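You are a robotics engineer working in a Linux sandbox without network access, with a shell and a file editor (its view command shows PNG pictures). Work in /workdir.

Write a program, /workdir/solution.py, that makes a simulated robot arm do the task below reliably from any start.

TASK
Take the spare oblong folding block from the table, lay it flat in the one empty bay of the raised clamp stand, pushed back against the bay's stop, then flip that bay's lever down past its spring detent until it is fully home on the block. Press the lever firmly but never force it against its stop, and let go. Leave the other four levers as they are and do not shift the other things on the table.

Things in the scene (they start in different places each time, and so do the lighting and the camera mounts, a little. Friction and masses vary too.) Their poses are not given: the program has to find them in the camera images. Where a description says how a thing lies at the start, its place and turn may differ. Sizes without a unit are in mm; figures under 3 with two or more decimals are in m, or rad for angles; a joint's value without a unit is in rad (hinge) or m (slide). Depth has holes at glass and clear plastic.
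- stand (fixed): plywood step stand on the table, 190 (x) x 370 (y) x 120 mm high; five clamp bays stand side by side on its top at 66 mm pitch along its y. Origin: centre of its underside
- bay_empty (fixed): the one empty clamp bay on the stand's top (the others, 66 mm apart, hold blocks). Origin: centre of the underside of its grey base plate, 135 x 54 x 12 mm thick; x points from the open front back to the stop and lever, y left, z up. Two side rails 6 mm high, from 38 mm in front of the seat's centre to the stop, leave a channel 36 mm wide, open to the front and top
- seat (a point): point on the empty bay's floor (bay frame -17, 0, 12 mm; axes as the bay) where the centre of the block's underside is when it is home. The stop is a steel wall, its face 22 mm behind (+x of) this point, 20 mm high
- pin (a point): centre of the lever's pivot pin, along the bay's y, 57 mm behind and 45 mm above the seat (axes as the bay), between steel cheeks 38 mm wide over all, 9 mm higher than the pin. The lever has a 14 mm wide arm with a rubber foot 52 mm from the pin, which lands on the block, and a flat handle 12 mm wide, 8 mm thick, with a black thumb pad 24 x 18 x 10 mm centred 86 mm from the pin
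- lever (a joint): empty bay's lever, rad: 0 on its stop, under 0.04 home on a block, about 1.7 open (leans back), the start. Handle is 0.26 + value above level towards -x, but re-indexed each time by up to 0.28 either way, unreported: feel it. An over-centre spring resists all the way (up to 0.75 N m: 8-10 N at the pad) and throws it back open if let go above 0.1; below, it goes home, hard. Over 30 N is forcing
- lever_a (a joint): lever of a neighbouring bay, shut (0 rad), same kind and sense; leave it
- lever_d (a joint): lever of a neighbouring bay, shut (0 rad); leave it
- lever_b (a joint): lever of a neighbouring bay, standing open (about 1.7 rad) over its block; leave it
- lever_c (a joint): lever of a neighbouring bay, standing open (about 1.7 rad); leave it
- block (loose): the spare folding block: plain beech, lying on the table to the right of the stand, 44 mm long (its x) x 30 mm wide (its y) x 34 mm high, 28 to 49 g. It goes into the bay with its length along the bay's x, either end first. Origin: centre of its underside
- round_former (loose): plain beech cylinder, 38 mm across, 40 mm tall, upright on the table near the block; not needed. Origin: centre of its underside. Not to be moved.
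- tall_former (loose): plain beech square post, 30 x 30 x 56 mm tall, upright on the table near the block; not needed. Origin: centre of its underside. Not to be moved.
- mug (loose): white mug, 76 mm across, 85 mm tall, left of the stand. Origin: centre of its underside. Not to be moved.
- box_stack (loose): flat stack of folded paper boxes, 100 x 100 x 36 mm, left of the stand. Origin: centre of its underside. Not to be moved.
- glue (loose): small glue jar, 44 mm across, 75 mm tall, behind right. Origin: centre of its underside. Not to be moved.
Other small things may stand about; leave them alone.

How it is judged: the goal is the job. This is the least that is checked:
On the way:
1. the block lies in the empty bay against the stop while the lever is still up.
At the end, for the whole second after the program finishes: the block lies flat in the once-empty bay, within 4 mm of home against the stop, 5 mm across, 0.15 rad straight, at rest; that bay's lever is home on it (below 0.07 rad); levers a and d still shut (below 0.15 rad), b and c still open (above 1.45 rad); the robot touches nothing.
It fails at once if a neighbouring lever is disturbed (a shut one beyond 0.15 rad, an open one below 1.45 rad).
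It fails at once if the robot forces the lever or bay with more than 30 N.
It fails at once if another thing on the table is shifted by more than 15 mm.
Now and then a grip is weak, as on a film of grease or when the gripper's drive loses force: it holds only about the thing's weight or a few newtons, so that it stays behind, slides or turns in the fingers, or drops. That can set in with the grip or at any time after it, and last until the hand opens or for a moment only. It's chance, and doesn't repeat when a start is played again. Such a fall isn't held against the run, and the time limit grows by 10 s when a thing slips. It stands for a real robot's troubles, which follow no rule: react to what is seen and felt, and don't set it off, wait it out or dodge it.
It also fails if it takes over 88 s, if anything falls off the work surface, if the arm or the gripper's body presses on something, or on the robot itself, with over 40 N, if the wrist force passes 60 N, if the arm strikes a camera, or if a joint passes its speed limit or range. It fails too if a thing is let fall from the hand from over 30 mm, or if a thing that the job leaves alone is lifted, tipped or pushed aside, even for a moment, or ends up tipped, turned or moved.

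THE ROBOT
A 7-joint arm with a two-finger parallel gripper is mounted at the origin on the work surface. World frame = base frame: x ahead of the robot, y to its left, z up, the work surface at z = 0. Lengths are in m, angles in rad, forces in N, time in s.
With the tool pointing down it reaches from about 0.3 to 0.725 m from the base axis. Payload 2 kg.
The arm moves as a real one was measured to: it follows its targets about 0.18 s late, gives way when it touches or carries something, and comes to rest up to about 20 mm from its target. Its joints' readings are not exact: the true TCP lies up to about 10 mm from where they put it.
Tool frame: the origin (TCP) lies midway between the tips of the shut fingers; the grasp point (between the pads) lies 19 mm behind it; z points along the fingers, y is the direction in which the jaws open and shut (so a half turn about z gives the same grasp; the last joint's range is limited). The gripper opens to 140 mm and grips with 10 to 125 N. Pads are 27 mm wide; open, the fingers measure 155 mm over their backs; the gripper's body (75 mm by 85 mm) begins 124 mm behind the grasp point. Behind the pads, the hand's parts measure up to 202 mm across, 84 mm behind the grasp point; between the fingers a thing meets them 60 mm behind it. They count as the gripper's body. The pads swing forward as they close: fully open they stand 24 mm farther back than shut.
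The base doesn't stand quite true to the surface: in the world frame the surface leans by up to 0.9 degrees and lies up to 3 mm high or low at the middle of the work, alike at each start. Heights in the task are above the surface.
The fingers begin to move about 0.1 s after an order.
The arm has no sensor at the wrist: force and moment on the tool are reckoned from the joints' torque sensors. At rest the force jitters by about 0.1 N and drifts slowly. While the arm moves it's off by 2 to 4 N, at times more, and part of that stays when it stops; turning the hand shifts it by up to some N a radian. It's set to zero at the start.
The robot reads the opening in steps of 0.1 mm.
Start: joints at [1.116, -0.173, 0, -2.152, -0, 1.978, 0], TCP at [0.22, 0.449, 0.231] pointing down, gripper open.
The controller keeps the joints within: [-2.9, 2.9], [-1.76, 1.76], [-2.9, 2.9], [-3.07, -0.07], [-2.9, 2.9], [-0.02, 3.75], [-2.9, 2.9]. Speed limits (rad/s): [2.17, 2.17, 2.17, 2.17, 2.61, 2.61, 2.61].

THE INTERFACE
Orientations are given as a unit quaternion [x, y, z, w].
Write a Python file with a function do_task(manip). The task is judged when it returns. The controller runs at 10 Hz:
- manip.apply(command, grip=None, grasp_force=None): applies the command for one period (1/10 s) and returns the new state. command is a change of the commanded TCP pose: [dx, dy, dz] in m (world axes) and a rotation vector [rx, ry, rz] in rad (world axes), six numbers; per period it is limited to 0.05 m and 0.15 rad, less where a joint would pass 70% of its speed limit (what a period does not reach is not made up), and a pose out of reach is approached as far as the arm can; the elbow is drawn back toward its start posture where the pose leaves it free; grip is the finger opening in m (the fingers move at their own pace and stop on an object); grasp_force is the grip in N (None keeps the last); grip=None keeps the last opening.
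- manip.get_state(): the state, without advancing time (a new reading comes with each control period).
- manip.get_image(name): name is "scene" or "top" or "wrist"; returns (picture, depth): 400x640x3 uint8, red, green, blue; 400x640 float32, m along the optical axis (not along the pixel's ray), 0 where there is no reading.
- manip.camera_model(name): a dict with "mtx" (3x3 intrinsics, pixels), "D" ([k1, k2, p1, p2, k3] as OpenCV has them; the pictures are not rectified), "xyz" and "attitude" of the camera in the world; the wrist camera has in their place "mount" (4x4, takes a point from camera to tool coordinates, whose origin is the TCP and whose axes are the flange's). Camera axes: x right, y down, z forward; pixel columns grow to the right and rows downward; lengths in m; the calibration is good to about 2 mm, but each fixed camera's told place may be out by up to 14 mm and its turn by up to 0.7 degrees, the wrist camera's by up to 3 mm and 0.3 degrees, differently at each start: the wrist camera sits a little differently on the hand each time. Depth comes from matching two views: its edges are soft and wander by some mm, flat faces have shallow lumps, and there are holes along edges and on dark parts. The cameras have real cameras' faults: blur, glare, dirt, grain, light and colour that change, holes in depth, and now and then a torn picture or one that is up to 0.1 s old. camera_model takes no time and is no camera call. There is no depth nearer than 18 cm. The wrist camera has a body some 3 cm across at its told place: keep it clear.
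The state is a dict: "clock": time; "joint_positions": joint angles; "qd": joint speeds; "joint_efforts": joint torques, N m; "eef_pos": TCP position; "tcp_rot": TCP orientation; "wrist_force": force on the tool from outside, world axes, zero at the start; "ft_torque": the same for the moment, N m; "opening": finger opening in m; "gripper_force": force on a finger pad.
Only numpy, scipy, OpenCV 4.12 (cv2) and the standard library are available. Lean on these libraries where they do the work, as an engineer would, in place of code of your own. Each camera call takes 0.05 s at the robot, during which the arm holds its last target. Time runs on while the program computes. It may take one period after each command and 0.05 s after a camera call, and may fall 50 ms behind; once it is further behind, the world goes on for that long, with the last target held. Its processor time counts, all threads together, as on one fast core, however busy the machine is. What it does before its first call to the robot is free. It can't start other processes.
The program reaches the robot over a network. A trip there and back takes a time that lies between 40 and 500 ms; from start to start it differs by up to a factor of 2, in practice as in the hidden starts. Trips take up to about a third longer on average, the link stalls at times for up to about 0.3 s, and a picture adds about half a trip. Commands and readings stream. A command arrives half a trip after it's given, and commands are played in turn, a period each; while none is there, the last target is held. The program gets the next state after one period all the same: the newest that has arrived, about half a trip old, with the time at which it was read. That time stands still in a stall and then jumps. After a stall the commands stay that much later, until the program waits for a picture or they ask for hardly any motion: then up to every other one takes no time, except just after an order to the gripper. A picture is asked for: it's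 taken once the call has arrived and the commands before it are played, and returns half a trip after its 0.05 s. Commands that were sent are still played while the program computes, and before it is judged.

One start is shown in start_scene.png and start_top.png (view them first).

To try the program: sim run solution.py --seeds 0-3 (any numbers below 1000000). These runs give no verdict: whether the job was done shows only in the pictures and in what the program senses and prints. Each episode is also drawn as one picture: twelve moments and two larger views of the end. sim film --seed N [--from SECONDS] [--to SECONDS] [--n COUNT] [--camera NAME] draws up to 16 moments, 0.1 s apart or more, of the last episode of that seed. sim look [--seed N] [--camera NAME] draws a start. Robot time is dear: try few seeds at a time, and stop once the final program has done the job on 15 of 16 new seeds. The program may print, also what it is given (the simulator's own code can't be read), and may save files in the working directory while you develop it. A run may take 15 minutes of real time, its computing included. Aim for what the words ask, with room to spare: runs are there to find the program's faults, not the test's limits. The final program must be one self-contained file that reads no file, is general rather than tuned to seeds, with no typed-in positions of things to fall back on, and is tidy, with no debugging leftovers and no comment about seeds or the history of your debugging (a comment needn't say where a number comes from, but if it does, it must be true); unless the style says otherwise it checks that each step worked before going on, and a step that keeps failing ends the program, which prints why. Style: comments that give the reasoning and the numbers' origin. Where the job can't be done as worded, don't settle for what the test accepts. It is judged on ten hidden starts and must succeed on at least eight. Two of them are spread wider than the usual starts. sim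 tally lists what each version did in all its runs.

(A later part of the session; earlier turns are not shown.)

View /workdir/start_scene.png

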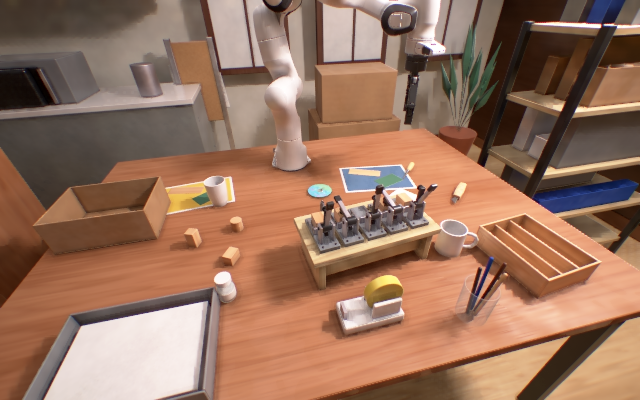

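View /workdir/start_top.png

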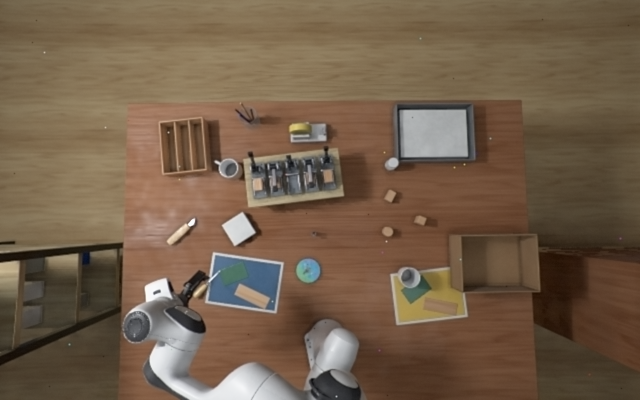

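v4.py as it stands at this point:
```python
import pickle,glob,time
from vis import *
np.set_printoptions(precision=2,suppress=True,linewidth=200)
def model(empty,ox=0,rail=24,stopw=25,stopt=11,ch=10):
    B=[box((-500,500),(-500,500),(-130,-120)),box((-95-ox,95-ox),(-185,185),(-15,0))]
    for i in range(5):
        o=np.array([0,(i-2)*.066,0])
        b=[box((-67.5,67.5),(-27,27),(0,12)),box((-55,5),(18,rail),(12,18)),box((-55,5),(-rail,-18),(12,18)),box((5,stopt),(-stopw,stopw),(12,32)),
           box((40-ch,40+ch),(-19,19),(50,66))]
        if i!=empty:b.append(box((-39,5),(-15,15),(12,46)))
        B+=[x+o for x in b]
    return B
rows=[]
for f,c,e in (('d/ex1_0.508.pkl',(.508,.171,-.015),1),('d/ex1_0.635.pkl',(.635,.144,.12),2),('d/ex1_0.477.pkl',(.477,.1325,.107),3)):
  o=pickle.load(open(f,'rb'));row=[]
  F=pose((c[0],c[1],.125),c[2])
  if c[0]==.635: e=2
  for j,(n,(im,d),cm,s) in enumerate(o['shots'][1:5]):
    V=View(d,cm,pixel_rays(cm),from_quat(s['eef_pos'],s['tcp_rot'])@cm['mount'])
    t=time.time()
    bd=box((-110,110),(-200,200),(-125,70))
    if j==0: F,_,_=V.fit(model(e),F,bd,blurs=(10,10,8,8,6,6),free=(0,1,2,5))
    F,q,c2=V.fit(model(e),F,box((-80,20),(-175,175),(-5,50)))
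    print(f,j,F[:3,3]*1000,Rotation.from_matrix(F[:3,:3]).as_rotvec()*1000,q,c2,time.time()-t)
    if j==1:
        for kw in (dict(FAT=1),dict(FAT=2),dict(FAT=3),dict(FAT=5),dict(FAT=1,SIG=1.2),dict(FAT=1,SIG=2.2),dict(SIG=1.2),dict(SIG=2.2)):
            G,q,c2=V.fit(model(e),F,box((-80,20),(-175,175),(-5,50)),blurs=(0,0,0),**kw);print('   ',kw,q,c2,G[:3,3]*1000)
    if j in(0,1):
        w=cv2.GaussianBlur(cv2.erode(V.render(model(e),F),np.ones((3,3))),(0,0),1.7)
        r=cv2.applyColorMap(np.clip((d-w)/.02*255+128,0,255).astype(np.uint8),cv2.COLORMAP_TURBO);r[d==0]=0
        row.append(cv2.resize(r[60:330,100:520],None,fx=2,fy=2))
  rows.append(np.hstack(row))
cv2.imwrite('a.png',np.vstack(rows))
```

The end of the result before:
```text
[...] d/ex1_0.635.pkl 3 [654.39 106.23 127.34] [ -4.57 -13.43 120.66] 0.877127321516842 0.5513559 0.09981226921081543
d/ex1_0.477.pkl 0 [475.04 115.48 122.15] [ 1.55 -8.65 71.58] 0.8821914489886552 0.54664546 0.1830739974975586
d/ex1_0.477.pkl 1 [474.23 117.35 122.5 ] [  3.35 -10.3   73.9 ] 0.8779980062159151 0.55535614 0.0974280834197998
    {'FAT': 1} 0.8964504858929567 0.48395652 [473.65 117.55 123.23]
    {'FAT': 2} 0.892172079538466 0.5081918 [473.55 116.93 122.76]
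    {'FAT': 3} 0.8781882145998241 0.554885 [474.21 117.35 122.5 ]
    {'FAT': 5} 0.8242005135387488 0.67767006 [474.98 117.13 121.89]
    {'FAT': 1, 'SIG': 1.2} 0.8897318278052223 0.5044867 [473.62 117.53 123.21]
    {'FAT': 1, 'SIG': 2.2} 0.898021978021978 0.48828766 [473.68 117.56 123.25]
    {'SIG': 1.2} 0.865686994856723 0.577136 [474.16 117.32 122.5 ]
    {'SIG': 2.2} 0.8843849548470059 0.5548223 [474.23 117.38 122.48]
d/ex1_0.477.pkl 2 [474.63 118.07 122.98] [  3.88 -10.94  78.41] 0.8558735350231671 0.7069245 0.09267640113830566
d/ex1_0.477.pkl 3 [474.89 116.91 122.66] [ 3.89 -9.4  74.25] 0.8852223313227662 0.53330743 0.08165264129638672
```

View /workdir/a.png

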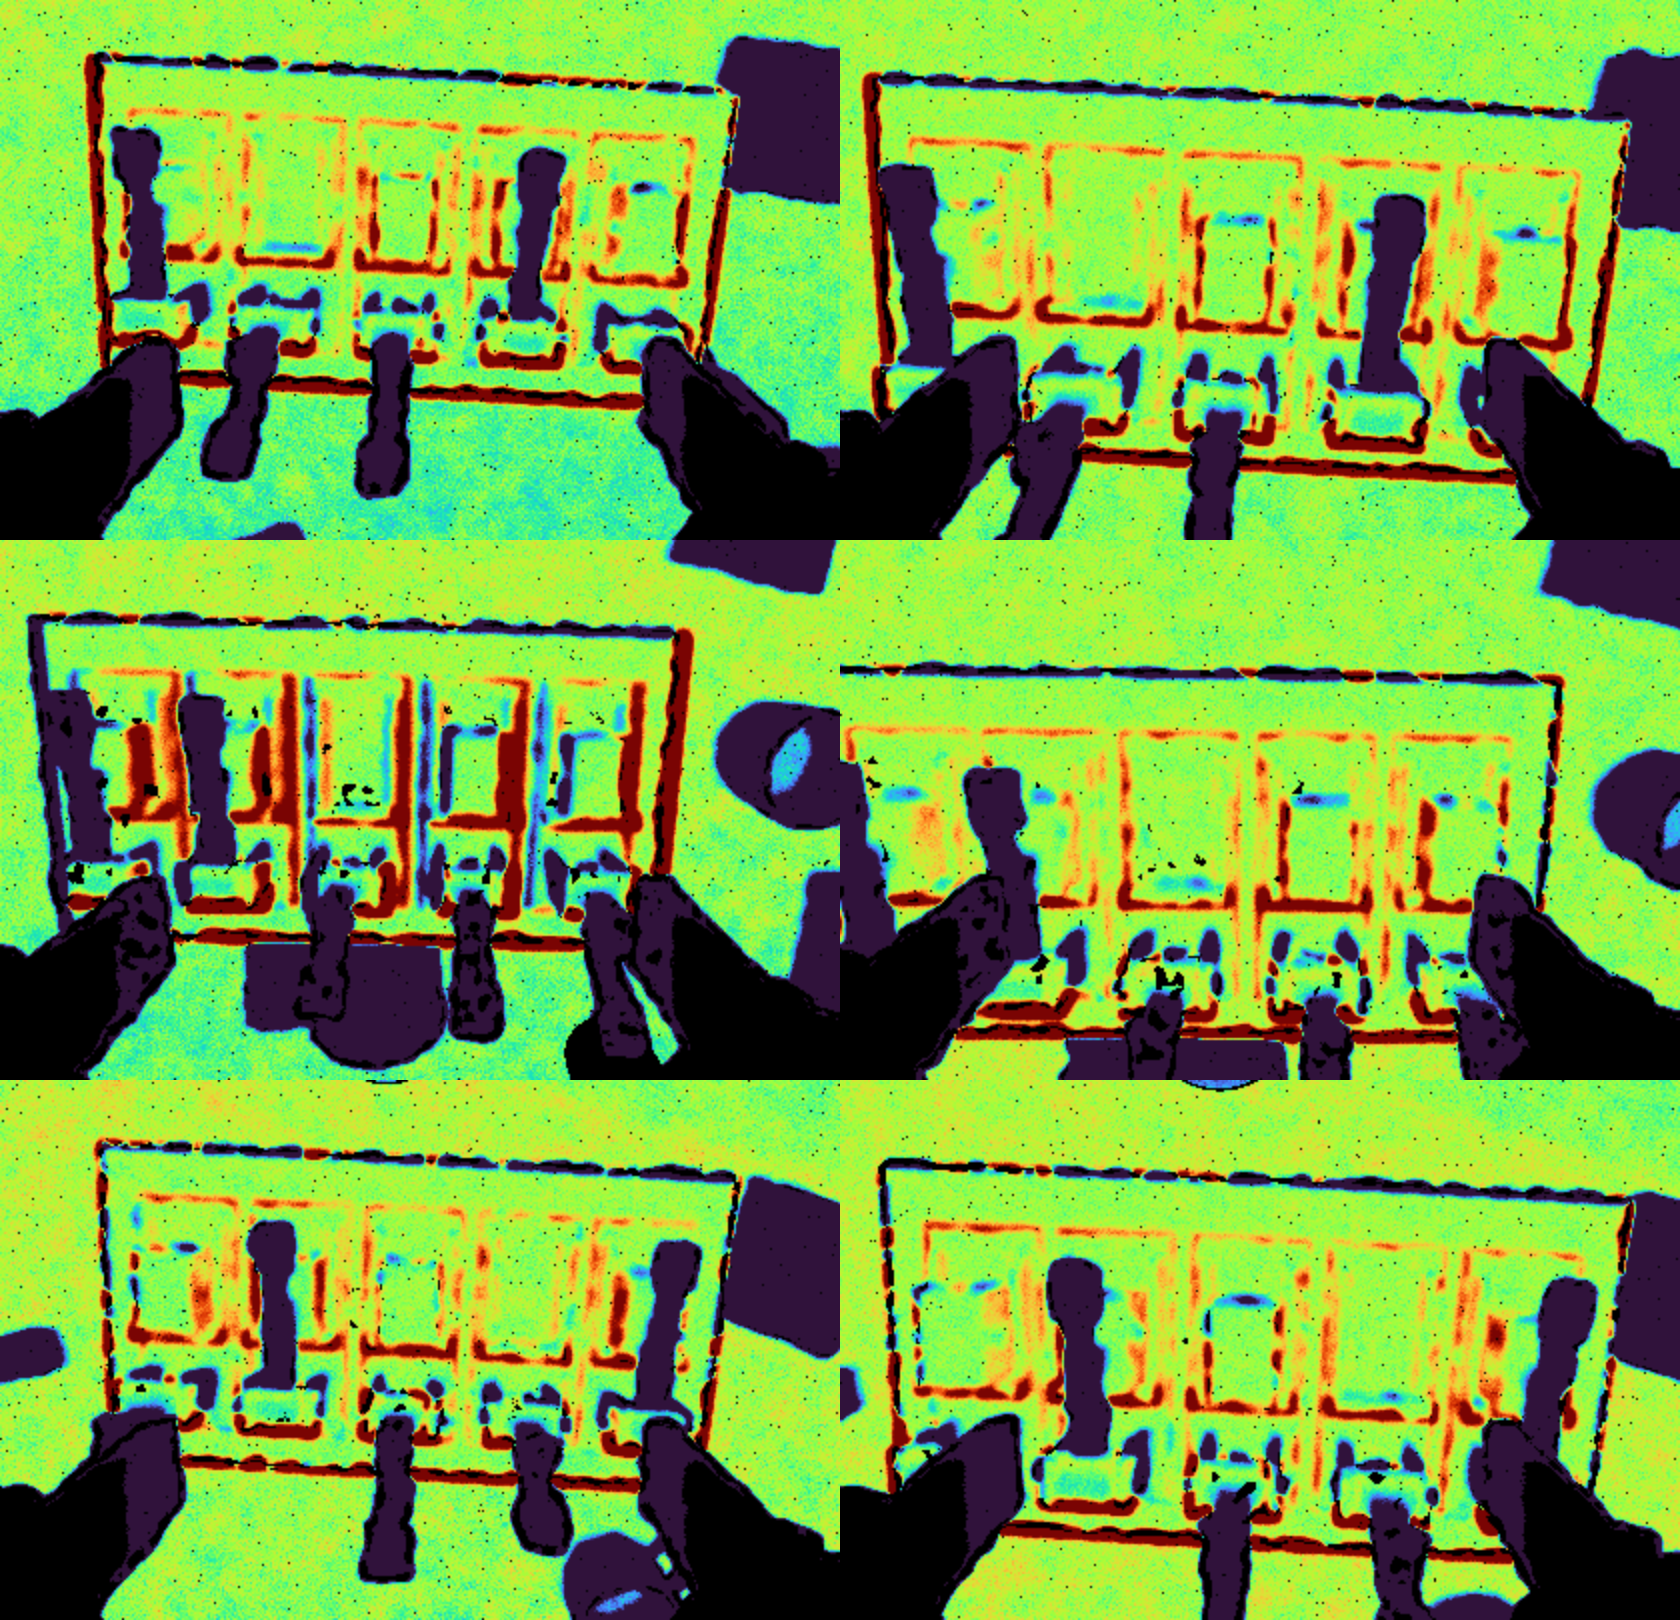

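```bash
cd /workdir; sed -i 's/FAT=3,/FAT=1,/' vis.py; cat > v5.py <<'E'
exec(open('v4.py').read().split('rows=[]')[0])
bd=box((-80,20),(-175,175),(-5,50))
for f,c,e in (('d/ex1_0.508.pkl',(.504,.153,-.045),1),('d/ex1_0.635.pkl',(.652,.107,.122),2),('d/ex1_0.477.pkl',(.474,.1175,.074),3)):
  o=pickle.load(open(f,'rb'))
  for j,(n,(im,d),cm,s) in enumerate(o['shots'][1:5]):
    V=View(d,cm,pixel_rays(cm),from_quat(s['eef_pos'],s['tcp_rot'])@cm['mount'])
    F=pose((c[0]+.003,c[1]+.004,.125),c[2])
    F,q,c2=V.fit(model(e,stopt=10),F,bd,blurs=(4,4,2,2,0,0,0,0,0,0,0,0),dbg=j==0 and e==1)
    print(f,j,F[:3,3]*1000,Rotation.from_matrix(F[:3,:3]).as_rotvec()*1000,q,c2)
    if j==1:
        for kw in (dict(stopt=9),dict(stopt=10),dict(stopt=11),dict(stopt=13),dict(rail=22),dict(rail=23),dict(rail=25),dict(rail=26),dict(stopw=21),dict(stopw=23),dict(stopw=24),dict(stopw=27)):
            G,q,c2=V.fit(model(e,**kw),F,bd,blurs=(0,0,0));print('   ',kw,round(q,4),c2,G[:3,3]*1000)
E
OMP_NUM_THREADS=1 python3 v5.py
```

```text
[ -1.6   -5.38   2.73  -3.25 -11.71  -1.51]
[ -0.51  -0.65   0.76  -0.29 -10.7   -0.41]
[ 0.05 -0.   -0.16 -0.31  3.06  0.03]
[ 0.   -0.   -0.02 -0.02  0.36 -0.  ]
[-0.07 -0.02 -0.07  0.1   1.1  -0.26]
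[-0.02 -0.   -0.01  0.03  0.19 -0.09]
[-0.01 -0.   -0.    0.01  0.02 -0.03]
[-0.  0.  0. -0.  0.  0.]
[-0.  0.  0. -0.  0.  0.]
[-0.  0. -0. -0.  0.  0.]
[-0.  0. -0. -0.  0.  0.]
[-0.  0.  0. -0.  0.  0.]
d/ex1_0.508.pkl 0 [504.57 151.04 128.21] [ -4.14 -17.6  -47.26] 0.9059202008709639 0.45336246
d/ex1_0.508.pkl 1 [503.62 152.98 128.01] [ -3.85 -18.09 -45.45] 0.9069436134142519 0.44772965
    {'stopt': 9} 0.9069 0.4516835 [503.86 152.97 128.08]
    {'stopt': 10} 0.9069 0.44772923 [503.62 152.98 128.01]
    {'stopt': 11} 0.9057 0.4480485 [503.41 152.99 127.95]
    {'stopt': 13} 0.8932 0.46926624 [503.23 153.   127.87]
    {'rail': 22} 0.9058 0.4509625 [503.43 152.99 128.13]
    {'rail': 23} 0.9059 0.44627535 [503.42 152.99 128.03]
    {'rail': 25} 0.9044 0.4558102 [503.41 152.98 127.87]
    {'rail': 26} 0.8976 0.4702018 [503.41 152.99 127.79]
    {'stopw': 21} 0.9051 0.4486153 [503.47 153.   128.05]
    {'stopw': 23} 0.9063 0.4442681 [503.41 152.99 127.99]
    {'stopw': 24} 0.9063 0.4450868 [503.4  152.99 127.97]
    {'stopw': 27} 0.9008 0.45839247 [503.45 152.99 127.92]
d/ex1_0.508.pkl 2 [503.74 153.7  128.45] [ -2.7  -20.54 -43.53] 0.8871917263325377 0.5647964
d/ex1_0.508.pkl 3 [504.03 152.   128.38] [ -3.48 -16.95 -45.51] 0.9125333515769309 0.42970085
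d/ex1_0.635.pkl 0 [652.69 106.47 127.46] [ -3.69 -16.64 117.61] 0.9084319114191262 0.42604068
d/ex1_0.635.pkl 1 [652.43 107.24 127.49] [ -4.98 -20.66 122.05] 0.8989831298621835 0.47937778
    {'stopt': 9} 0.8998 0.4808968 [652.59 107.26 127.56]
    {'stopt': 10} 0.899 0.47937816 [652.43 107.24 127.49]
    {'stopt': 11} 0.8977 0.48197836 [652.26 107.23 127.42]
    {'stopt': 13} 0.8907 0.49811488 [652.01 107.2  127.32]
    {'rail': 22} 0.8982 0.48106372 [652.26 107.28 127.6 ]
    {'rail': 23} 0.8982 0.4780456 [652.26 107.26 127.5 ]
    {'rail': 25} 0.8961 0.49022046 [652.26 107.19 127.35]
    {'rail': 26} 0.8894 0.5034796 [652.27 107.16 127.28]
    {'stopw': 21} 0.8982 0.48487473 [652.28 107.25 127.5 ]
    {'stopw': 23} 0.899 0.47967193 [652.24 107.24 127.45]
    {'stopw': 24} 0.8987 0.47988638 [652.25 107.23 127.43]
    {'stopw': 27} 0.894 0.4873296 [652.28 107.24 127.4 ]
d/ex1_0.635.pkl 2 [653.   107.95 127.87] [ -4.25 -21.34 121.99] 0.8852122575203824 0.5623395
d/ex1_0.635.pkl 3 [653.66 106.43 128.2 ] [ -4.44 -20.68 120.66] 0.8974986695050559 0.46407554
d/ex1_0.477.pkl 0 [474.59 115.64 123.13] [  1.45 -16.57  73.39] 0.9000444067659763 0.4752653
d/ex1_0.477.pkl 1 [473.83 117.58 123.3 ] [  3.31 -16.87  75.97] 0.8973605314208454 0.48436812
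    {'stopt': 9} 0.8967 0.4903586 [474.04 117.61 123.36]
    {'stopt': 10} 0.8974 0.48436788 [473.83 117.58 123.3 ]
    {'stopt': 11} 0.8966 0.48337469 [473.64 117.55 123.24]
    {'stopt': 13} 0.8893 0.49936438 [473.39 117.51 123.15]
    {'rail': 22} 0.8977 0.4813509 [473.65 117.59 123.41]
    {'rail': 23} 0.8974 0.4785131 [473.64 117.57 123.32]
    {'rail': 25} 0.8924 0.49273965 [473.64 117.54 123.17]
    {'rail': 26} 0.8853 0.5045611 [473.64 117.54 123.11]
    {'stopw': 21} 0.8981 0.4799972 [473.65 117.58 123.34]
    {'stopw': 23} 0.8986 0.47800198 [473.62 117.56 123.28]
    {'stopw': 24} 0.898 0.4799706 [473.63 117.55 123.26]
    {'stopw': 27} 0.8917 0.49380222 [473.67 117.54 123.22]
d/ex1_0.477.pkl 2 [474.05 118.15 123.79] [  4.05 -18.5   79.09] 0.8773194463478142 0.62551945
d/ex1_0.477.pkl 3 [474.45 117.09 123.61] [  3.88 -17.22  75.56] 0.9039440873810276 0.4567972
```

```bash
cd /workdir; cat > body2.py <<'E'
import pickle
np.set_printoptions(precision=1,suppress=True,linewidth=200)
def gap(a,b): return np.r_[a[:3,3]-b[:3,3],Rotation.from_matrix(a[:3,:3]@b[:3,:3].T).as_rotvec()]
def plus(T,d):
    T=T.copy();T[:3,3]+=d[:3];T[:3,:3]=Rotation.from_rotvec(d[3:]).as_matrix()@T[:3,:3];return T
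def do_task(m):
    s=m.get_state(); A=type('A',(),{})(); A.s=s; A.goal=A.sent=from_quat(s['eef_pos'],s['tcp_rot']);A.trim=np.zeros(6);A.pr=False
    def now(): return from_quat(A.s['eef_pos'],A.s['tcp_rot'])
    def tick(g,**k):
        A.goal=g;t=plus(g,A.trim);A.s=m.apply(gap(t,A.sent),**k);A.sent=t
        if A.pr: print('%.2f'%A.s['clock'],g[:3,3]*1000,'err',gap(now(),g)*1000,'trim',A.trim*1000,A.s['wrist_force'])
    def move(T,v=.25,**k):
        g=A.goal;d=gap(T,g);n=int(max(np.linalg.norm(d[:3])/v,np.linalg.norm(d[3:])/.7,1.)*10)+1
        for i in range(1,n+1): tick(plus(g,d*(.5-.5*np.cos(np.pi*i/n))),**k)
    def settle(n,K=.2):
        for i in range(3):tick(A.goal)
        for i in range(n): A.trim+=K*gap(A.goal,now());tick(A.goal)
    S=pose((.5037,.153,.128),-.045)
    seat=S@pose((-.017,-.066,.012))
    D=pose(roll=np.pi)
    move(pose((.25,.42,.34))@pose(yaw=1.1)@D,grip=0.)
    move(seat@pose((-.02,0,.2))@D)
    move(seat@pose((-.01,0,.04))@D)
    A.pr=True;print('settle');settle(20)
    print('down')
    M=np.array([1,1,0,1,1,1])
    for i in range(32):
        A.trim+=.2*M*gap(A.goal,now());tick(plus(A.goal,np.array([0,0,-.002,0,0,0])))
        if A.s['wrist_force'][2]>16:break
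    for i in range(8):tick(A.goal)
    print('up');move(seat@pose((-.01,0,.008))@D);settle(12,.3)
    print('back');M=np.array([0,1,1,1,1,1]);f0=A.s['wrist_force']
    for i in range(26):
        A.trim+=.2*M*gap(A.goal,now());tick(plus(A.goal,np.r_[seat[:3,0]*.002,0,0,0]))
        if A.s['wrist_force'][0]-f0[0]<-13:break
    for i in range(8):tick(A.goal)
    print(seat[:3,3]*1000)
E
cat vis.py body2.py > ex2.py; sim run ex2.py --seeds 0
```

```text
seed 0: ran (17.56 s)
  peaks (forces smoothed over 0.04 s; joint_speed as a share of its limit): {'wrist_N': 14.81, 'joint_speed': 0.23}
  printed:
    settle
    3.98 [473.8  88.3 180. ] err [ -0.8  -3.8   6.  -18.2   9.3   3.1] trim [0. 0. 0. 0. 0. 0.] [ 4.7 -5.  -0.9]
    4.08 [473.8  88.3 180. ] err [ -1.2  -4.   -0.3 -19.4  11.6   1.2] trim [0. 0. 0. 0. 0. 0.] [ 4.5 -3.8 -0.6]
    4.17 [473.8  88.3 180. ] err [ -1.2  -4.   -1.6 -19.6  12.3  -0.2] trim [0. 0. 0. 0. 0. 0.] [ 5. -4.  0.]
    4.28 [473.8  88.3 180. ] err [ -0.9  -3.8  -1.4 -19.1  11.3  -1.5] trim [ 0.2  0.8  0.3  3.9 -2.5  0. ] [ 5.4 -4.2  0.2]
    4.38 [473.8  88.3 180. ] err [ -0.8  -3.6  -1.2 -18.5  10.6  -2.9] trim [ 0.4  1.6  0.6  7.7 -4.7  0.3] [ 5.1 -4.5 -0.4]
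    4.47 [473.8  88.3 180. ] err [ -0.2  -3.   -0.9 -16.2   9.1  -5.1] trim [ 0.6  2.3  0.8 11.4 -6.9  0.9] [ 5.2 -4.5 -0.6]
    4.57 [473.8  88.3 180. ] err [  0.3  -2.2  -0.7 -13.5   7.5  -7. ] trim [ 0.6  2.9  1.  14.7 -8.7  1.9] [ 5.1 -5.2 -0.5]
    4.67 [473.8  88.3 180. ] err [  1.   -1.3  -0.4 -10.    5.7  -7.5] trim [  0.6   3.3   1.2  17.4 -10.2   3.3] [ 4.3 -5.  -0.8]
    4.78 [473.8  88.3 180. ] err [ 1.5 -0.6 -0.1 -6.9  4.3 -6.9] trim [  0.4   3.6   1.2  19.4 -11.3   4.8] [ 4.4 -5.7 -0.7]
    4.88 [473.8  88.3 180. ] err [ 2.  -0.2  0.  -4.2  3.2 -5.9] trim [  0.1   3.7   1.3  20.7 -12.2   6.2] [ 4.3 -5.6 -0.9]
    4.97 [473.8  88.3 180. ] err [ 2.2  0.1 -0.1 -2.2  2.5 -4.6] trim [ -0.3   3.7   1.3  21.6 -12.8   7.4] [ 4.1 -5.6 -1.3]
    5.08 [473.8  88.3 180. ] err [ 2.2  0.3 -0.3 -0.8  2.1 -3.3] trim [ -0.8   3.7   1.3  22.  -13.3   8.3] [ 4.4 -5.8 -0.9]
    5.17 [473.8  88.3 180. ] err [ 2.1  0.4 -0.7  0.1  2.1 -2.1] trim [ -1.2   3.6   1.3  22.2 -13.7   9. ] [ 3.8 -5.8 -0.5]
    5.27 [473.8  88.3 180. ] err [ 1.9  0.4 -1.   0.5  2.1 -1.2] trim [ -1.6   3.6   1.5  22.2 -14.1   9.4] [ 4.3 -6.  -0.3]
    5.38 [473.8  88.3 180. ] err [ 1.6  0.4 -1.2  0.6  2.1 -0.4] trim [ -2.    3.5   1.7  22.1 -14.6   9.6] [ 4.3 -5.4 -0.5]
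    5.47 [473.8  88.3 180. ] err [ 1.3  0.4 -1.2  0.7  2.   0.2] trim [ -2.4   3.4   1.9  22.  -15.    9.7] [ 4.4 -5.7 -0.4]
    5.58 [473.8  88.3 180. ] err [ 0.9  0.4 -1.   0.8  1.7  0.5] trim [ -2.6   3.3   2.1  21.8 -15.4   9.7] [ 4.8 -5.7 -1. ]
    5.67 [473.8  88.3 180. ] err [ 0.6  0.3 -0.7  0.9  1.1  0.7] trim [ -2.8   3.2   2.3  21.6 -15.7   9.6] [ 4.9 -5.8 -0.7]
    5.77 [473.8  88.3 180. ] err [ 0.3  0.3 -0.4  0.9  0.6  0.7] trim [ -2.9   3.2   2.5  21.5 -16.    9.4] [ 4.9 -5.7 -1.1]
    5.88 [473.8  88.3 180. ] err [ 0.   0.2 -0.1  1.   0.   0.7] trim [ -3.    3.1   2.6  21.3 -16.1   9.3] [ 5.1 -5.6 -1. ]
    5.97 [473.8  88.3 180. ] err [-0.2  0.2  0.1  1.  -0.4  0.6] trim [ -3.    3.    2.6  21.1 -16.1   9.2] [ 5.1 -5.6 -0.9]
    6.07 [473.8  88.3 180. ] err [-0.3  0.2  0.2  1.  -0.6  0.5] trim [ -2.9   3.    2.6  20.9 -16.    9. ] [ 5.3 -5.4 -1. ]
    6.17 [473.8  88.3 180. ] err [-0.4  0.1  0.3  0.9 -0.7  0.4] trim [ -2.9   3.    2.5  20.7 -15.9   8.9] [ 5.3 -5.3 -1.4]
    down
    6.28 [473.8  88.3 178. ] err [-0.4  0.1  2.3  0.8 -0.7  0.3] trim [ -2.8   2.9   2.5  20.5 -15.8   8.9] [ 5.4 -5.3 -1.3]
    6.38 [473.8  88.3 176. ] err [-0.4  0.1  4.2  0.8 -0.8  0.2] trim [ -2.7   2.9   2.5  20.3 -15.6   8.8] [ 5.7 -5.2 -1.5]
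    6.47 [473.8  88.3 174. ] err [-0.5  0.1  5.5  1.1 -1.5  0.2] trim [ -2.6   2.9   2.5  20.2 -15.5   8.8] [ 5.2 -4.9 -0.5]
    6.58 [473.8  88.3 172. ] err [-0.7  0.1  6.2  1.3 -2.1  0.2] trim [ -2.5   2.9   2.5  19.9 -15.2   8.7] [ 5.1 -5.1 -0.5]
    6.67 [473.8  88.3 170. ] err [-1.2  0.   6.5  1.5 -2.6  0.2] trim [ -2.4   2.9   2.5  19.7 -14.7   8.7] [ 4.9 -4.6 -0. ]
    6.78 [473.8  88.3 168. ] err [-1.6 -0.   6.9  1.7 -3.   0.3] trim [ -2.2   2.9   2.5  19.4 -14.2   8.7] [ 4.8 -4.6 -0.3]
    6.88 [473.8  88.3 166. ] err [-2.1 -0.1  7.3  1.8 -3.4  0.3] trim [ -1.8   2.9   2.5  19.  -13.6   8.6] [ 4.5 -4.1 -0.6]
    6.97 [473.8  88.3 164. ] err [-2.4 -0.2  7.9  2.  -3.9  0.3] trim [ -1.4   2.9   2.5  18.7 -12.9   8.5] [ 4.4 -4.1  0.1]
    7.07 [473.8  88.3 162. ] err [-2.7 -0.2  8.7  2.1 -4.4  0.3] trim [ -0.9   2.9   2.5  18.3 -12.2   8.5] [ 4.2 -4.5 -0.3]
    7.17 [473.8  88.3 160. ] err [-2.8 -0.2  9.2  2.2 -4.8  0.3] trim [ -0.4   3.    2.5  17.8 -11.3   8.4] [ 4.3 -4.   0.1]
    7.27 [473.8  88.3 158. ] err [-2.7 -0.2  9.7  2.  -4.7  0.3] trim [  0.2   3.    2.5  17.4 -10.3   8.4] [ 4.7 -3.8 -0.1]
    7.37 [473.8  88.3 156. ] err [-2.3 -0.2  9.8  1.7 -4.2  0.3] trim [ 0.7  3.   2.5 17.  -9.4  8.3] [ 4.7 -4.6 -0.3]
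    7.47 [473.8  88.3 154. ] err [-1.8 -0.2  9.5  1.2 -3.2  0.2] trim [ 1.2  3.1  2.5 16.7 -8.5  8.2] [ 5.7 -5.5 -0.8]
    7.58 [473.8  88.3 152. ] err [-1.2 -0.1  9.3  0.7 -2.2  0.2] trim [ 1.5  3.1  2.5 16.4 -7.9  8.2] [ 5.9 -4.6 -0.3]
    7.67 [473.8  88.3 150. ] err [-0.7 -0.1  9.4  0.3 -1.2  0.1] trim [ 1.8  3.1  2.5 16.3 -7.5  8.2] [ 6.4 -4.2 -0.7]
    7.78 [473.8  88.3 148. ] err [-0.1 -0.   9.2 -0.  -0.3  0.1] trim [ 1.9  3.1  2.5 16.2 -7.2  8.1] [ 6.5 -3.8 -0.7]
    7.88 [473.8  88.3 146. ] err [ 0.3  0.   9.1 -0.3  0.2  0.1] trim [ 1.9  3.1  2.5 16.2 -7.2  8.1] [ 6.7 -4.2 -0.3]
    7.97 [473.8  88.3 144. ] err [ 0.6  0.1  9.1 -0.4  0.7  0.1] trim [ 1.8  3.1  2.5 16.3 -7.2  8.1] [ 6.2 -4.8 -0.3]
    8.07 [473.8  88.3 142. ] err [ 0.7  0.1  9.1 -0.4  0.9  0.1] trim [ 1.7  3.1  2.5 16.3 -7.3  8.1] [ 6.9 -4.1 -0. ]
    8.18 [473.8  88.3 140. ] err [ 0.8  0.1  9.1 -0.4  0.9  0.1] trim [ 1.6  3.1  2.5 16.4 -7.5  8.1] [ 6.5 -4.4  0.1]
    8.27 [473.8  88.3 138. ] err [ 0.7  0.1  9.2 -0.3  0.9  0.1] trim [ 1.4  3.1  2.5 16.5 -7.7  8.1] [ 5.7 -4.7  0.5]
    8.38 [473.8  88.3 136. ] err [ 0.6  0.1  9.1 -0.2  0.8  0.1] trim [ 1.3  3.1  2.5 16.6 -7.9  8. ] [ 5.5 -5.4  0.6]
    8.47 [473.8  88.3 134. ] err [ 0.4  0.1  9.1 -0.1  0.6  0.1] trim [ 1.2  3.   2.5 16.6 -8.   8. ] [ 5.7 -5.4  1.1]
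    8.57 [473.8  88.3 132. ] err [ 0.3  0.1  9.1 -0.   0.4  0.1] trim [ 1.1  3.   2.5 16.7 -8.1  8. ] [ 5.5 -5.1  0.8]
    8.68 [473.8  88.3 130. ] err [0.1 0.1 9.1 0.1 0.2 0.2] trim [ 1.   3.   2.5 16.7 -8.2  8. ] [ 5.3 -5.3  0.6]
    8.78 [473.8  88.3 128. ] err [ 0.4  0.2 10.1  0.4 -0.9  0.1] trim [ 1.   3.   2.5 16.6 -8.3  7.9] [ 6.3 -5.2  0.8]
    8.88 [473.8  88.3 126. ] err [ 0.4  0.2 12.   0.5 -1.1  0.1] trim [ 0.9  3.   2.5 16.6 -8.1  7.9] [ 4.  -5.7  4.8]
    8.97 [473.8  88.3 124. ] err [ 0.4  0.2 14.   0.6 -1.1  0.1] trim [ 0.8  2.9  2.5 16.5 -7.8  7.9] [ 3.6 -5.7  5.9]
    9.07 [473.8  88.3 122. ] err [ 0.4  0.2 15.9  0.8 -1.1  0.1] trim [ 0.8  2.9  2.5 16.3 -7.6  7.9] [ 2.9 -5.9  7.7]
    9.18 [473.8  88.3 120. ] err [ 0.4  0.2 17.9  0.8 -1.2  0.1] trim [ 0.7  2.8  2.5 16.2 -7.4  7.8] [ 2.3 -6.1  9.4]
    9.28 [473.8  88.3 118. ] err [ 0.4  0.2 19.9  0.9 -1.2  0.1] trim [ 0.6  2.8  2.5 16.  -7.2  7.8] [ 1.8 -6.  11. ]
    9.38 [473.8  88.3 116. ] err [ 0.4  0.2 21.8  0.9 -1.2  0.1] trim [ 0.5  2.8  2.5 15.8 -6.9  7.8] [ 1.4 -6.2 12.4]
    9.45 [473.8  88.3 116. ] err [ 0.4  0.2 21.8  0.9 -1.3  0.1] trim [ 0.5  2.8  2.5 15.8 -6.9  7.8] [ 0.8 -6.3 13.4]
    9.57 [473.8  88.3 116. ] err [ 0.4  0.2 21.8  0.9 -1.3  0.1] trim [ 0.5  2.8  2.5 15.8 -6.9  7.8] [ 0.5 -6.4 14.6]
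    9.67 [473.8  88.3 116. ] err [ 0.4  0.2 21.8  0.9 -1.3  0.1] trim [ 0.5  2.8  2.5 15.8 -6.9  7.8] [ 0.2 -6.6 14.3]
    9.77 [473.8  88.3 116. ] err [ 0.4  0.2 21.8  0.9 -1.3  0.1] trim [ 0.5  2.8  2.5 15.8 -6.9  7.8] [ 0.3 -6.4 14.5]
    9.88 [473.8  88.3 116. ] err [ 0.4  0.2 21.8  0.9 -1.3  0.1] trim [ 0.5  2.8  2.5 15.8 -6.9  7.8] [ 0.5 -6.4 14.3]
    9.97 [473.8  88.3 116. ] err [ 0.4  0.2 21.8  0.9 -1.3  0.1] trim [ 0.5  2.8  2.5 15.8 -6.9  7.8] [ 0.5 -6.5 14.4]
    10.07 [473.8  88.3 116. ] err [ 0.4  0.2 21.8  0.9 -1.3  0.1] trim [ 0.5  2.8  2.5 15.8 -6.9  7.8] [ 0.3 -6.6 14.6]
    10.18 [473.8  88.3 116. ] err [ 0.4  0.2 21.8  0.8 -1.3  0.1] trim [ 0.5  2.8  2.5 15.8 -6.9  7.8] [ 0.7 -6.6 14.4]
    up
    10.28 [473.8  88.3 116.6] err [ 0.4  0.2 21.2  0.8 -1.3  0.1] trim [ 0.5  2.8  2.5 15.8 -6.9  7.8] [ 0.6 -6.6 14.5]
    10.38 [473.8  88.3 118.5] err [ 0.4  0.2 19.3  0.8 -1.3  0.1] trim [ 0.5  2.8  2.5 15.8 -6.9  7.8] [ 0.7 -6.5 14.5]
    10.47 [473.8  88.3 121.5] err [ 0.4  0.2 16.3  0.8 -1.4  0.1] trim [ 0.5  2.8  2.5 15.8 -6.9  7.8] [ 0.7 -6.6 13.9]
    10.57 [473.8  88.3 125.4] err [ 0.4  0.2 12.5  0.8 -1.4  0. ] trim [ 0.5  2.8  2.5 15.8 -6.9  7.8] [ 0.9 -6.4 12.6]
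    10.67 [473.8  88.3 129.7] err [ 0.4  0.2  8.2  0.7 -1.5  0. ] trim [ 0.5  2.8  2.5 15.8 -6.9  7.8] [ 1.6 -6.2 10.9]
    10.78 [473.8  88.3 134.3] err [ 0.4  0.2  3.7  0.6 -1.6  0.1] trim [ 0.5  2.8  2.5 15.8 -6.9  7.8] [ 2.3 -6.   8.6]
    10.88 [473.8  88.3 138.6] err [ 0.5  0.2 -0.7  0.6 -1.8  0.1] trim [ 0.5  2.8  2.5 15.8 -6.9  7.8] [ 2.9 -5.9  6.4]
    10.97 [473.8  88.3 142.5] err [ 0.5  0.2 -4.4  0.5 -1.9  0.2] trim [ 0.5  2.8  2.5 15.8 -6.9  7.8] [ 3.5 -6.   4. ]
    11.07 [473.8  88.3 145.5] err [ 0.5  0.2 -7.4  0.4 -2.   0.2] trim [ 0.5  2.8  2.5 15.8 -6.9  7.8] [ 3.8 -5.6  1.6]
    11.18 [473.8  88.3 147.4] err [ 0.6  0.2 -9.2  0.4 -2.3  0.1] trim [ 0.5  2.8  2.5 15.8 -6.9  7.8] [ 5.1 -5.7 -0.1]
    11.28 [473.8  88.3 148. ] err [ 1.1  0.2 -8.9  0.7 -4.1 -0. ] trim [ 0.5  2.8  2.5 15.8 -6.9  7.8] [ 4.  -5.8 -0.9]
    11.38 [473.8  88.3 148. ] err [ 2.2  0.4 -7.2  1.4 -7.7 -0.2] trim [ 0.5  2.8  2.5 15.8 -6.9  7.8] [ 4.  -5.8 -1.1]
    11.47 [473.8  88.3 148. ] err [  3.1   0.5  -5.7   2.  -10.9  -0.2] trim [ 0.5  2.8  2.5 15.8 -6.9  7.8] [ 4.1 -5.4 -1.8]
    11.57 [473.8  88.3 148. ] err [  3.5   0.6  -4.6   2.4 -13.   -0.2] trim [ 0.5  2.8  2.5 15.8 -6.9  7.8] [ 4.5 -5.  -1.6]
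    11.68 [473.8  88.3 148. ] err [  3.7   0.6  -4.3   2.5 -13.7  -0.1] trim [-0.5  2.6  3.9 15.1 -3.   7.9] [ 4.3 -5.4 -1.5]
    11.78 [473.8  88.3 148. ] err [  3.7   0.6  -4.3   2.4 -13.7  -0.1] trim [-1.6  2.4  5.2 14.4  1.1  7.9] [ 4.6 -5.1 -1.4]
    11.88 [473.8  88.3 148. ] err [  3.8   0.6  -4.2   2.4 -13.9  -0.1] trim [-2.8  2.2  6.5 13.7  5.2  8. ] [ 4.6 -5.2 -1.7]
    11.97 [473.8  88.3 148. ] err [  4.    0.7  -3.7   2.3 -14.2  -0.1] trim [-3.9  2.   7.7 13.   9.4  8. ] [ 5.1 -5.4 -1.9]
    12.07 [473.8  88.3 148. ] err [  3.4   0.5  -2.9   1.9 -11.9  -0.1] trim [-5.1  1.8  8.8 12.3 13.6  8. ] [ 5.6 -5.6 -2.1]
    12.18 [473.8  88.3 148. ] err [ 2.4  0.3 -1.5  1.  -7.9 -0.1] trim [-6.1  1.7  9.7 11.7 17.2  8.1] [ 5.5 -5.4 -2.3]
    12.28 [473.8  88.3 148. ] err [ 1.3  0.1 -0.1  0.3 -4.1 -0.1] trim [-6.8  1.6 10.1 11.4 19.6  8.1] [ 4.9 -4.6 -1.9]
    12.38 [473.8  88.3 148. ] err [ 0.3 -0.1  1.2 -0.4 -0.7 -0.2] trim [-7.2  1.5 10.2 11.3 20.8  8.2] [ 4.8 -4.2 -1.1]
    12.47 [473.8  88.3 148. ] err [-0.4 -0.2  2.  -0.8  1.8 -0.2] trim [-7.3  1.6  9.8 11.4 21.   8.2] [ 5.2 -4.5 -1.2]
    12.57 [473.8  88.3 148. ] err [-0.9 -0.2  2.4 -1.   3.3 -0.3] trim [-7.2  1.6  9.2 11.7 20.5  8.3] [ 5.7 -4.4 -1.1]
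    12.68 [473.8  88.3 148. ] err [-1.1 -0.2  2.3 -1.   4.  -0.2] trim [-6.9  1.7  8.5 11.9 19.5  8.3] [ 5.8 -4.4 -1.5]
    12.78 [473.8  88.3 148. ] err [-1.1 -0.2  2.3 -0.8  4.  -0.2] trim [-6.6  1.8  7.8 12.2 18.3  8.4] [ 5.7 -4.3 -1.5]
    back
    12.88 [475.8  88.2 148. ] err [-3.1 -0.1  2.3 -0.7  4.  -0.1] trim [-6.6  1.8  7.3 12.4 17.5  8.4] [ 5.8 -4.2 -1.3]
    12.97 [477.8  88.1 148. ] err [-5.1  0.   2.3 -0.6  4.   0. ] trim [-6.6  1.8  6.9 12.5 16.7  8.5] [ 6.  -4.3 -1.4]
    13.07 [479.8  88.  148. ] err [-7.1 -0.   2.3 -0.5  4.   0.2] trim [-6.6  1.8  6.4 12.7 15.9  8.5] [ 6.1 -4.3 -1.5]
    13.18 [481.8  87.9 148. ] err [-9.  -0.3  2.3 -0.5  4.   0.2] trim [-6.6  1.8  5.9 12.8 15.1  8.4] [ 5.8 -4.2 -1.2]
    13.27 [483.7  87.8 148. ] err [-10.8  -0.6   2.4  -0.5   3.8   0.2] trim [-6.6  1.9  5.5 12.9 14.3  8.4] [ 5.6 -4.6 -1.4]
    13.38 [485.7  87.7 148. ] err [-12.2  -0.9   2.9  -0.3   2.9   0.2] trim [-6.6  2.   5.  13.  13.5  8.3] [ 5.  -4.6 -1.1]
    13.47 [487.7  87.7 148. ] err [-13.2  -1.    3.3  -0.1   1.8   0.2] trim [-6.6  2.1  4.4 13.  12.9  8.3] [ 3.7 -4.5 -1. ]
    13.57 [489.7  87.6 148. ] err [-13.9  -1.1   3.4  -0.1   1.4   0.1] trim [-6.6  2.4  3.7 13.1 12.6  8.3] [ 3.8 -4.7 -0.8]
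    13.68 [491.7  87.5 148. ] err [-14.4  -1.    3.   -0.3   1.7   0.1] trim [-6.6  2.6  3.1 13.1 12.3  8.2] [ 3.8 -5.1 -0.8]
    13.78 [493.7  87.4 148. ] err [-14.8  -0.9   2.4  -0.5   2.5   0.1] trim [-6.6  2.8  2.4 13.1 12.   8.2] [ 4.4 -5.  -0.7]
    13.88 [495.7  87.3 148. ] err [-15.2  -0.8   1.7  -0.8   3.5   0. ] trim [-6.6  3.   2.  13.2 11.4  8.2] [ 4.1 -4.4  0. ]
    13.97 [497.7  87.2 148. ] err [-15.5  -0.6   1.   -1.    4.4  -0. ] trim [-6.6  3.1  1.6 13.4 10.7  8.2] [ 2.9 -4.6  0.4]
    14.07 [499.7  87.1 148. ] err [-15.7  -0.5   0.4  -1.2   5.1  -0. ] trim [-6.6  3.2  1.4 13.6  9.9  8.2] [ 3.6 -4.4 -0.4]
    14.18 [501.7  87.  148. ] err [-15.9  -0.4  -0.   -1.3   5.4  -0.1] trim [-6.6  3.3  1.3 13.8  8.8  8.2] [ 3.5 -4.3  0. ]
    14.28 [503.7  86.9 148. ] err [-16.1  -0.3  -0.3  -1.4   5.4  -0.1] trim [-6.6  3.4  1.3 14.1  7.8  8.2] [ 3.3 -4.6 -0.1]
    14.38 [505.7  86.8 148. ] err [-17.3  -0.2  -0.4  -1.    6.4  -0.2] trim [-6.6  3.5  1.4 14.4  6.7  8.2] [-0.8 -5.3  2.6]
    14.47 [507.7  86.8 148. ] err [-19.3  -0.1  -0.4  -0.5   6.5  -0.2] trim [-6.6  3.5  1.5 14.6  5.4  8.3] [-0.8 -5.4  2.4]
    14.57 [509.7  86.7 148. ] err [-21.3   0.   -0.4  -0.1   6.6  -0.1] trim [-6.6  3.5  1.5 14.7  4.1  8.3] [-1.7 -5.4  2.9]
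    14.68 [511.7  86.6 148. ] err [-23.2   0.1  -0.3   0.2   7.4   0. ] trim [-6.6  3.5  1.6 14.7  2.8  8.3] [-2.2 -5.3  2.7]
    14.78 [513.7  86.5 148. ] err [-25.2   0.2  -0.3   0.3   9.2   0.1] trim [-6.6  3.5  1.7 14.7  1.3  8.3] [-2.8 -5.3  2.9]
    14.88 [515.7  86.4 148. ] err [-27.2   0.2  -0.3   0.2  11.5   0.2] trim [-6.6  3.5  1.7 14.6 -0.6  8.3] [-3.5 -5.5  3.3]
    14.97 [517.7  86.3 148. ] err [-29.1   0.3  -0.2   0.   14.    0.3] trim [-6.6  3.4  1.8 14.6 -2.9  8.3] [-4.2 -5.4  3.5]
    15.07 [519.7  86.2 148. ] err [-31.1   0.4  -0.2  -0.1  16.3   0.3] trim [-6.6  3.4  1.8 14.6 -5.7  8.2] [-5.  -5.6  4. ]
    15.18 [521.7  86.1 148. ] err [-33.1   0.4  -0.2  -0.3  18.2   0.4] trim [-6.6  3.3  1.9 14.6 -8.9  8.1] [-6.  -5.6  4.4]
    15.27 [523.7  86.  148. ] err [-35.    0.5  -0.1  -0.4  19.6   0.4] trim [ -6.6   3.2   1.9  14.7 -12.6   8.1] [-6.5 -5.7  4.7]
    15.38 [525.7  85.9 148. ] err [-37.    0.6  -0.1  -0.5  20.7   0.5] trim [ -6.6   3.1   1.9  14.7 -16.5   8. ] [-7.3 -5.7  4.9]
    15.47 [525.7  85.9 148. ] err [-36.9   0.6  -0.1  -0.5  21.2   0.5] trim [ -6.6   3.1   1.9  14.7 -16.5   8. ] [-8.1 -5.8  5. ]
    15.57 [525.7  85.9 148. ] err [-36.9   0.6  -0.1  -0.4  21.4   0.5] trim [ -6.6   3.1   1.9  14.7 -16.5   8. ] [-8.5 -5.8  5.6]
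    15.68 [525.7  85.9 148. ] err [-36.9   0.6  -0.1  -0.4  21.4   0.5] trim [ -6.6   3.1   1.9  14.7 -16.5   8. ] [-8.2 -5.8  5.4]
    15.78 [525.7  85.9 148. ] err [-36.9   0.6  -0.1  -0.4  21.4   0.5] trim [ -6.6   3.1   1.9  14.7 -16.5   8. ] [-8.5 -5.7  5. ]
    15.88 [525.7  85.9 148. ] err [-36.9   0.6  -0.1  -0.4  21.4   0.5] trim [ -6.6   3.1   1.9  14.7 -16.5   8. ] [-8.4 -5.8  5.5]
    15.97 [525.7  85.9 148. ] err [-36.9   0.6  -0.1  -0.4  21.4   0.5] trim [ -6.6   3.1   1.9  14.7 -16.5   8. ] [-8.6 -5.5  5.3]
    16.07 [525.7  85.9 148. ] err [-36.9   0.6  -0.1  -0.4  21.4   0.5] trim [ -6.6   3.1   1.9  14.7 -16.5   8. ] [-8.5 -5.7  5.4]
    16.18 [525.7  85.9 148. ] err [-36.9   0.6  -0.1  -0.4  21.4   0.5] trim [ -6.6   3.1   1.9  14.7 -16.5   8. ] [-8.5 -5.7  5.4]
    [483.7  87.8 140. ]
seed 0 drawn, picture: /workdir/pics/film_8_0.png
1 run
```

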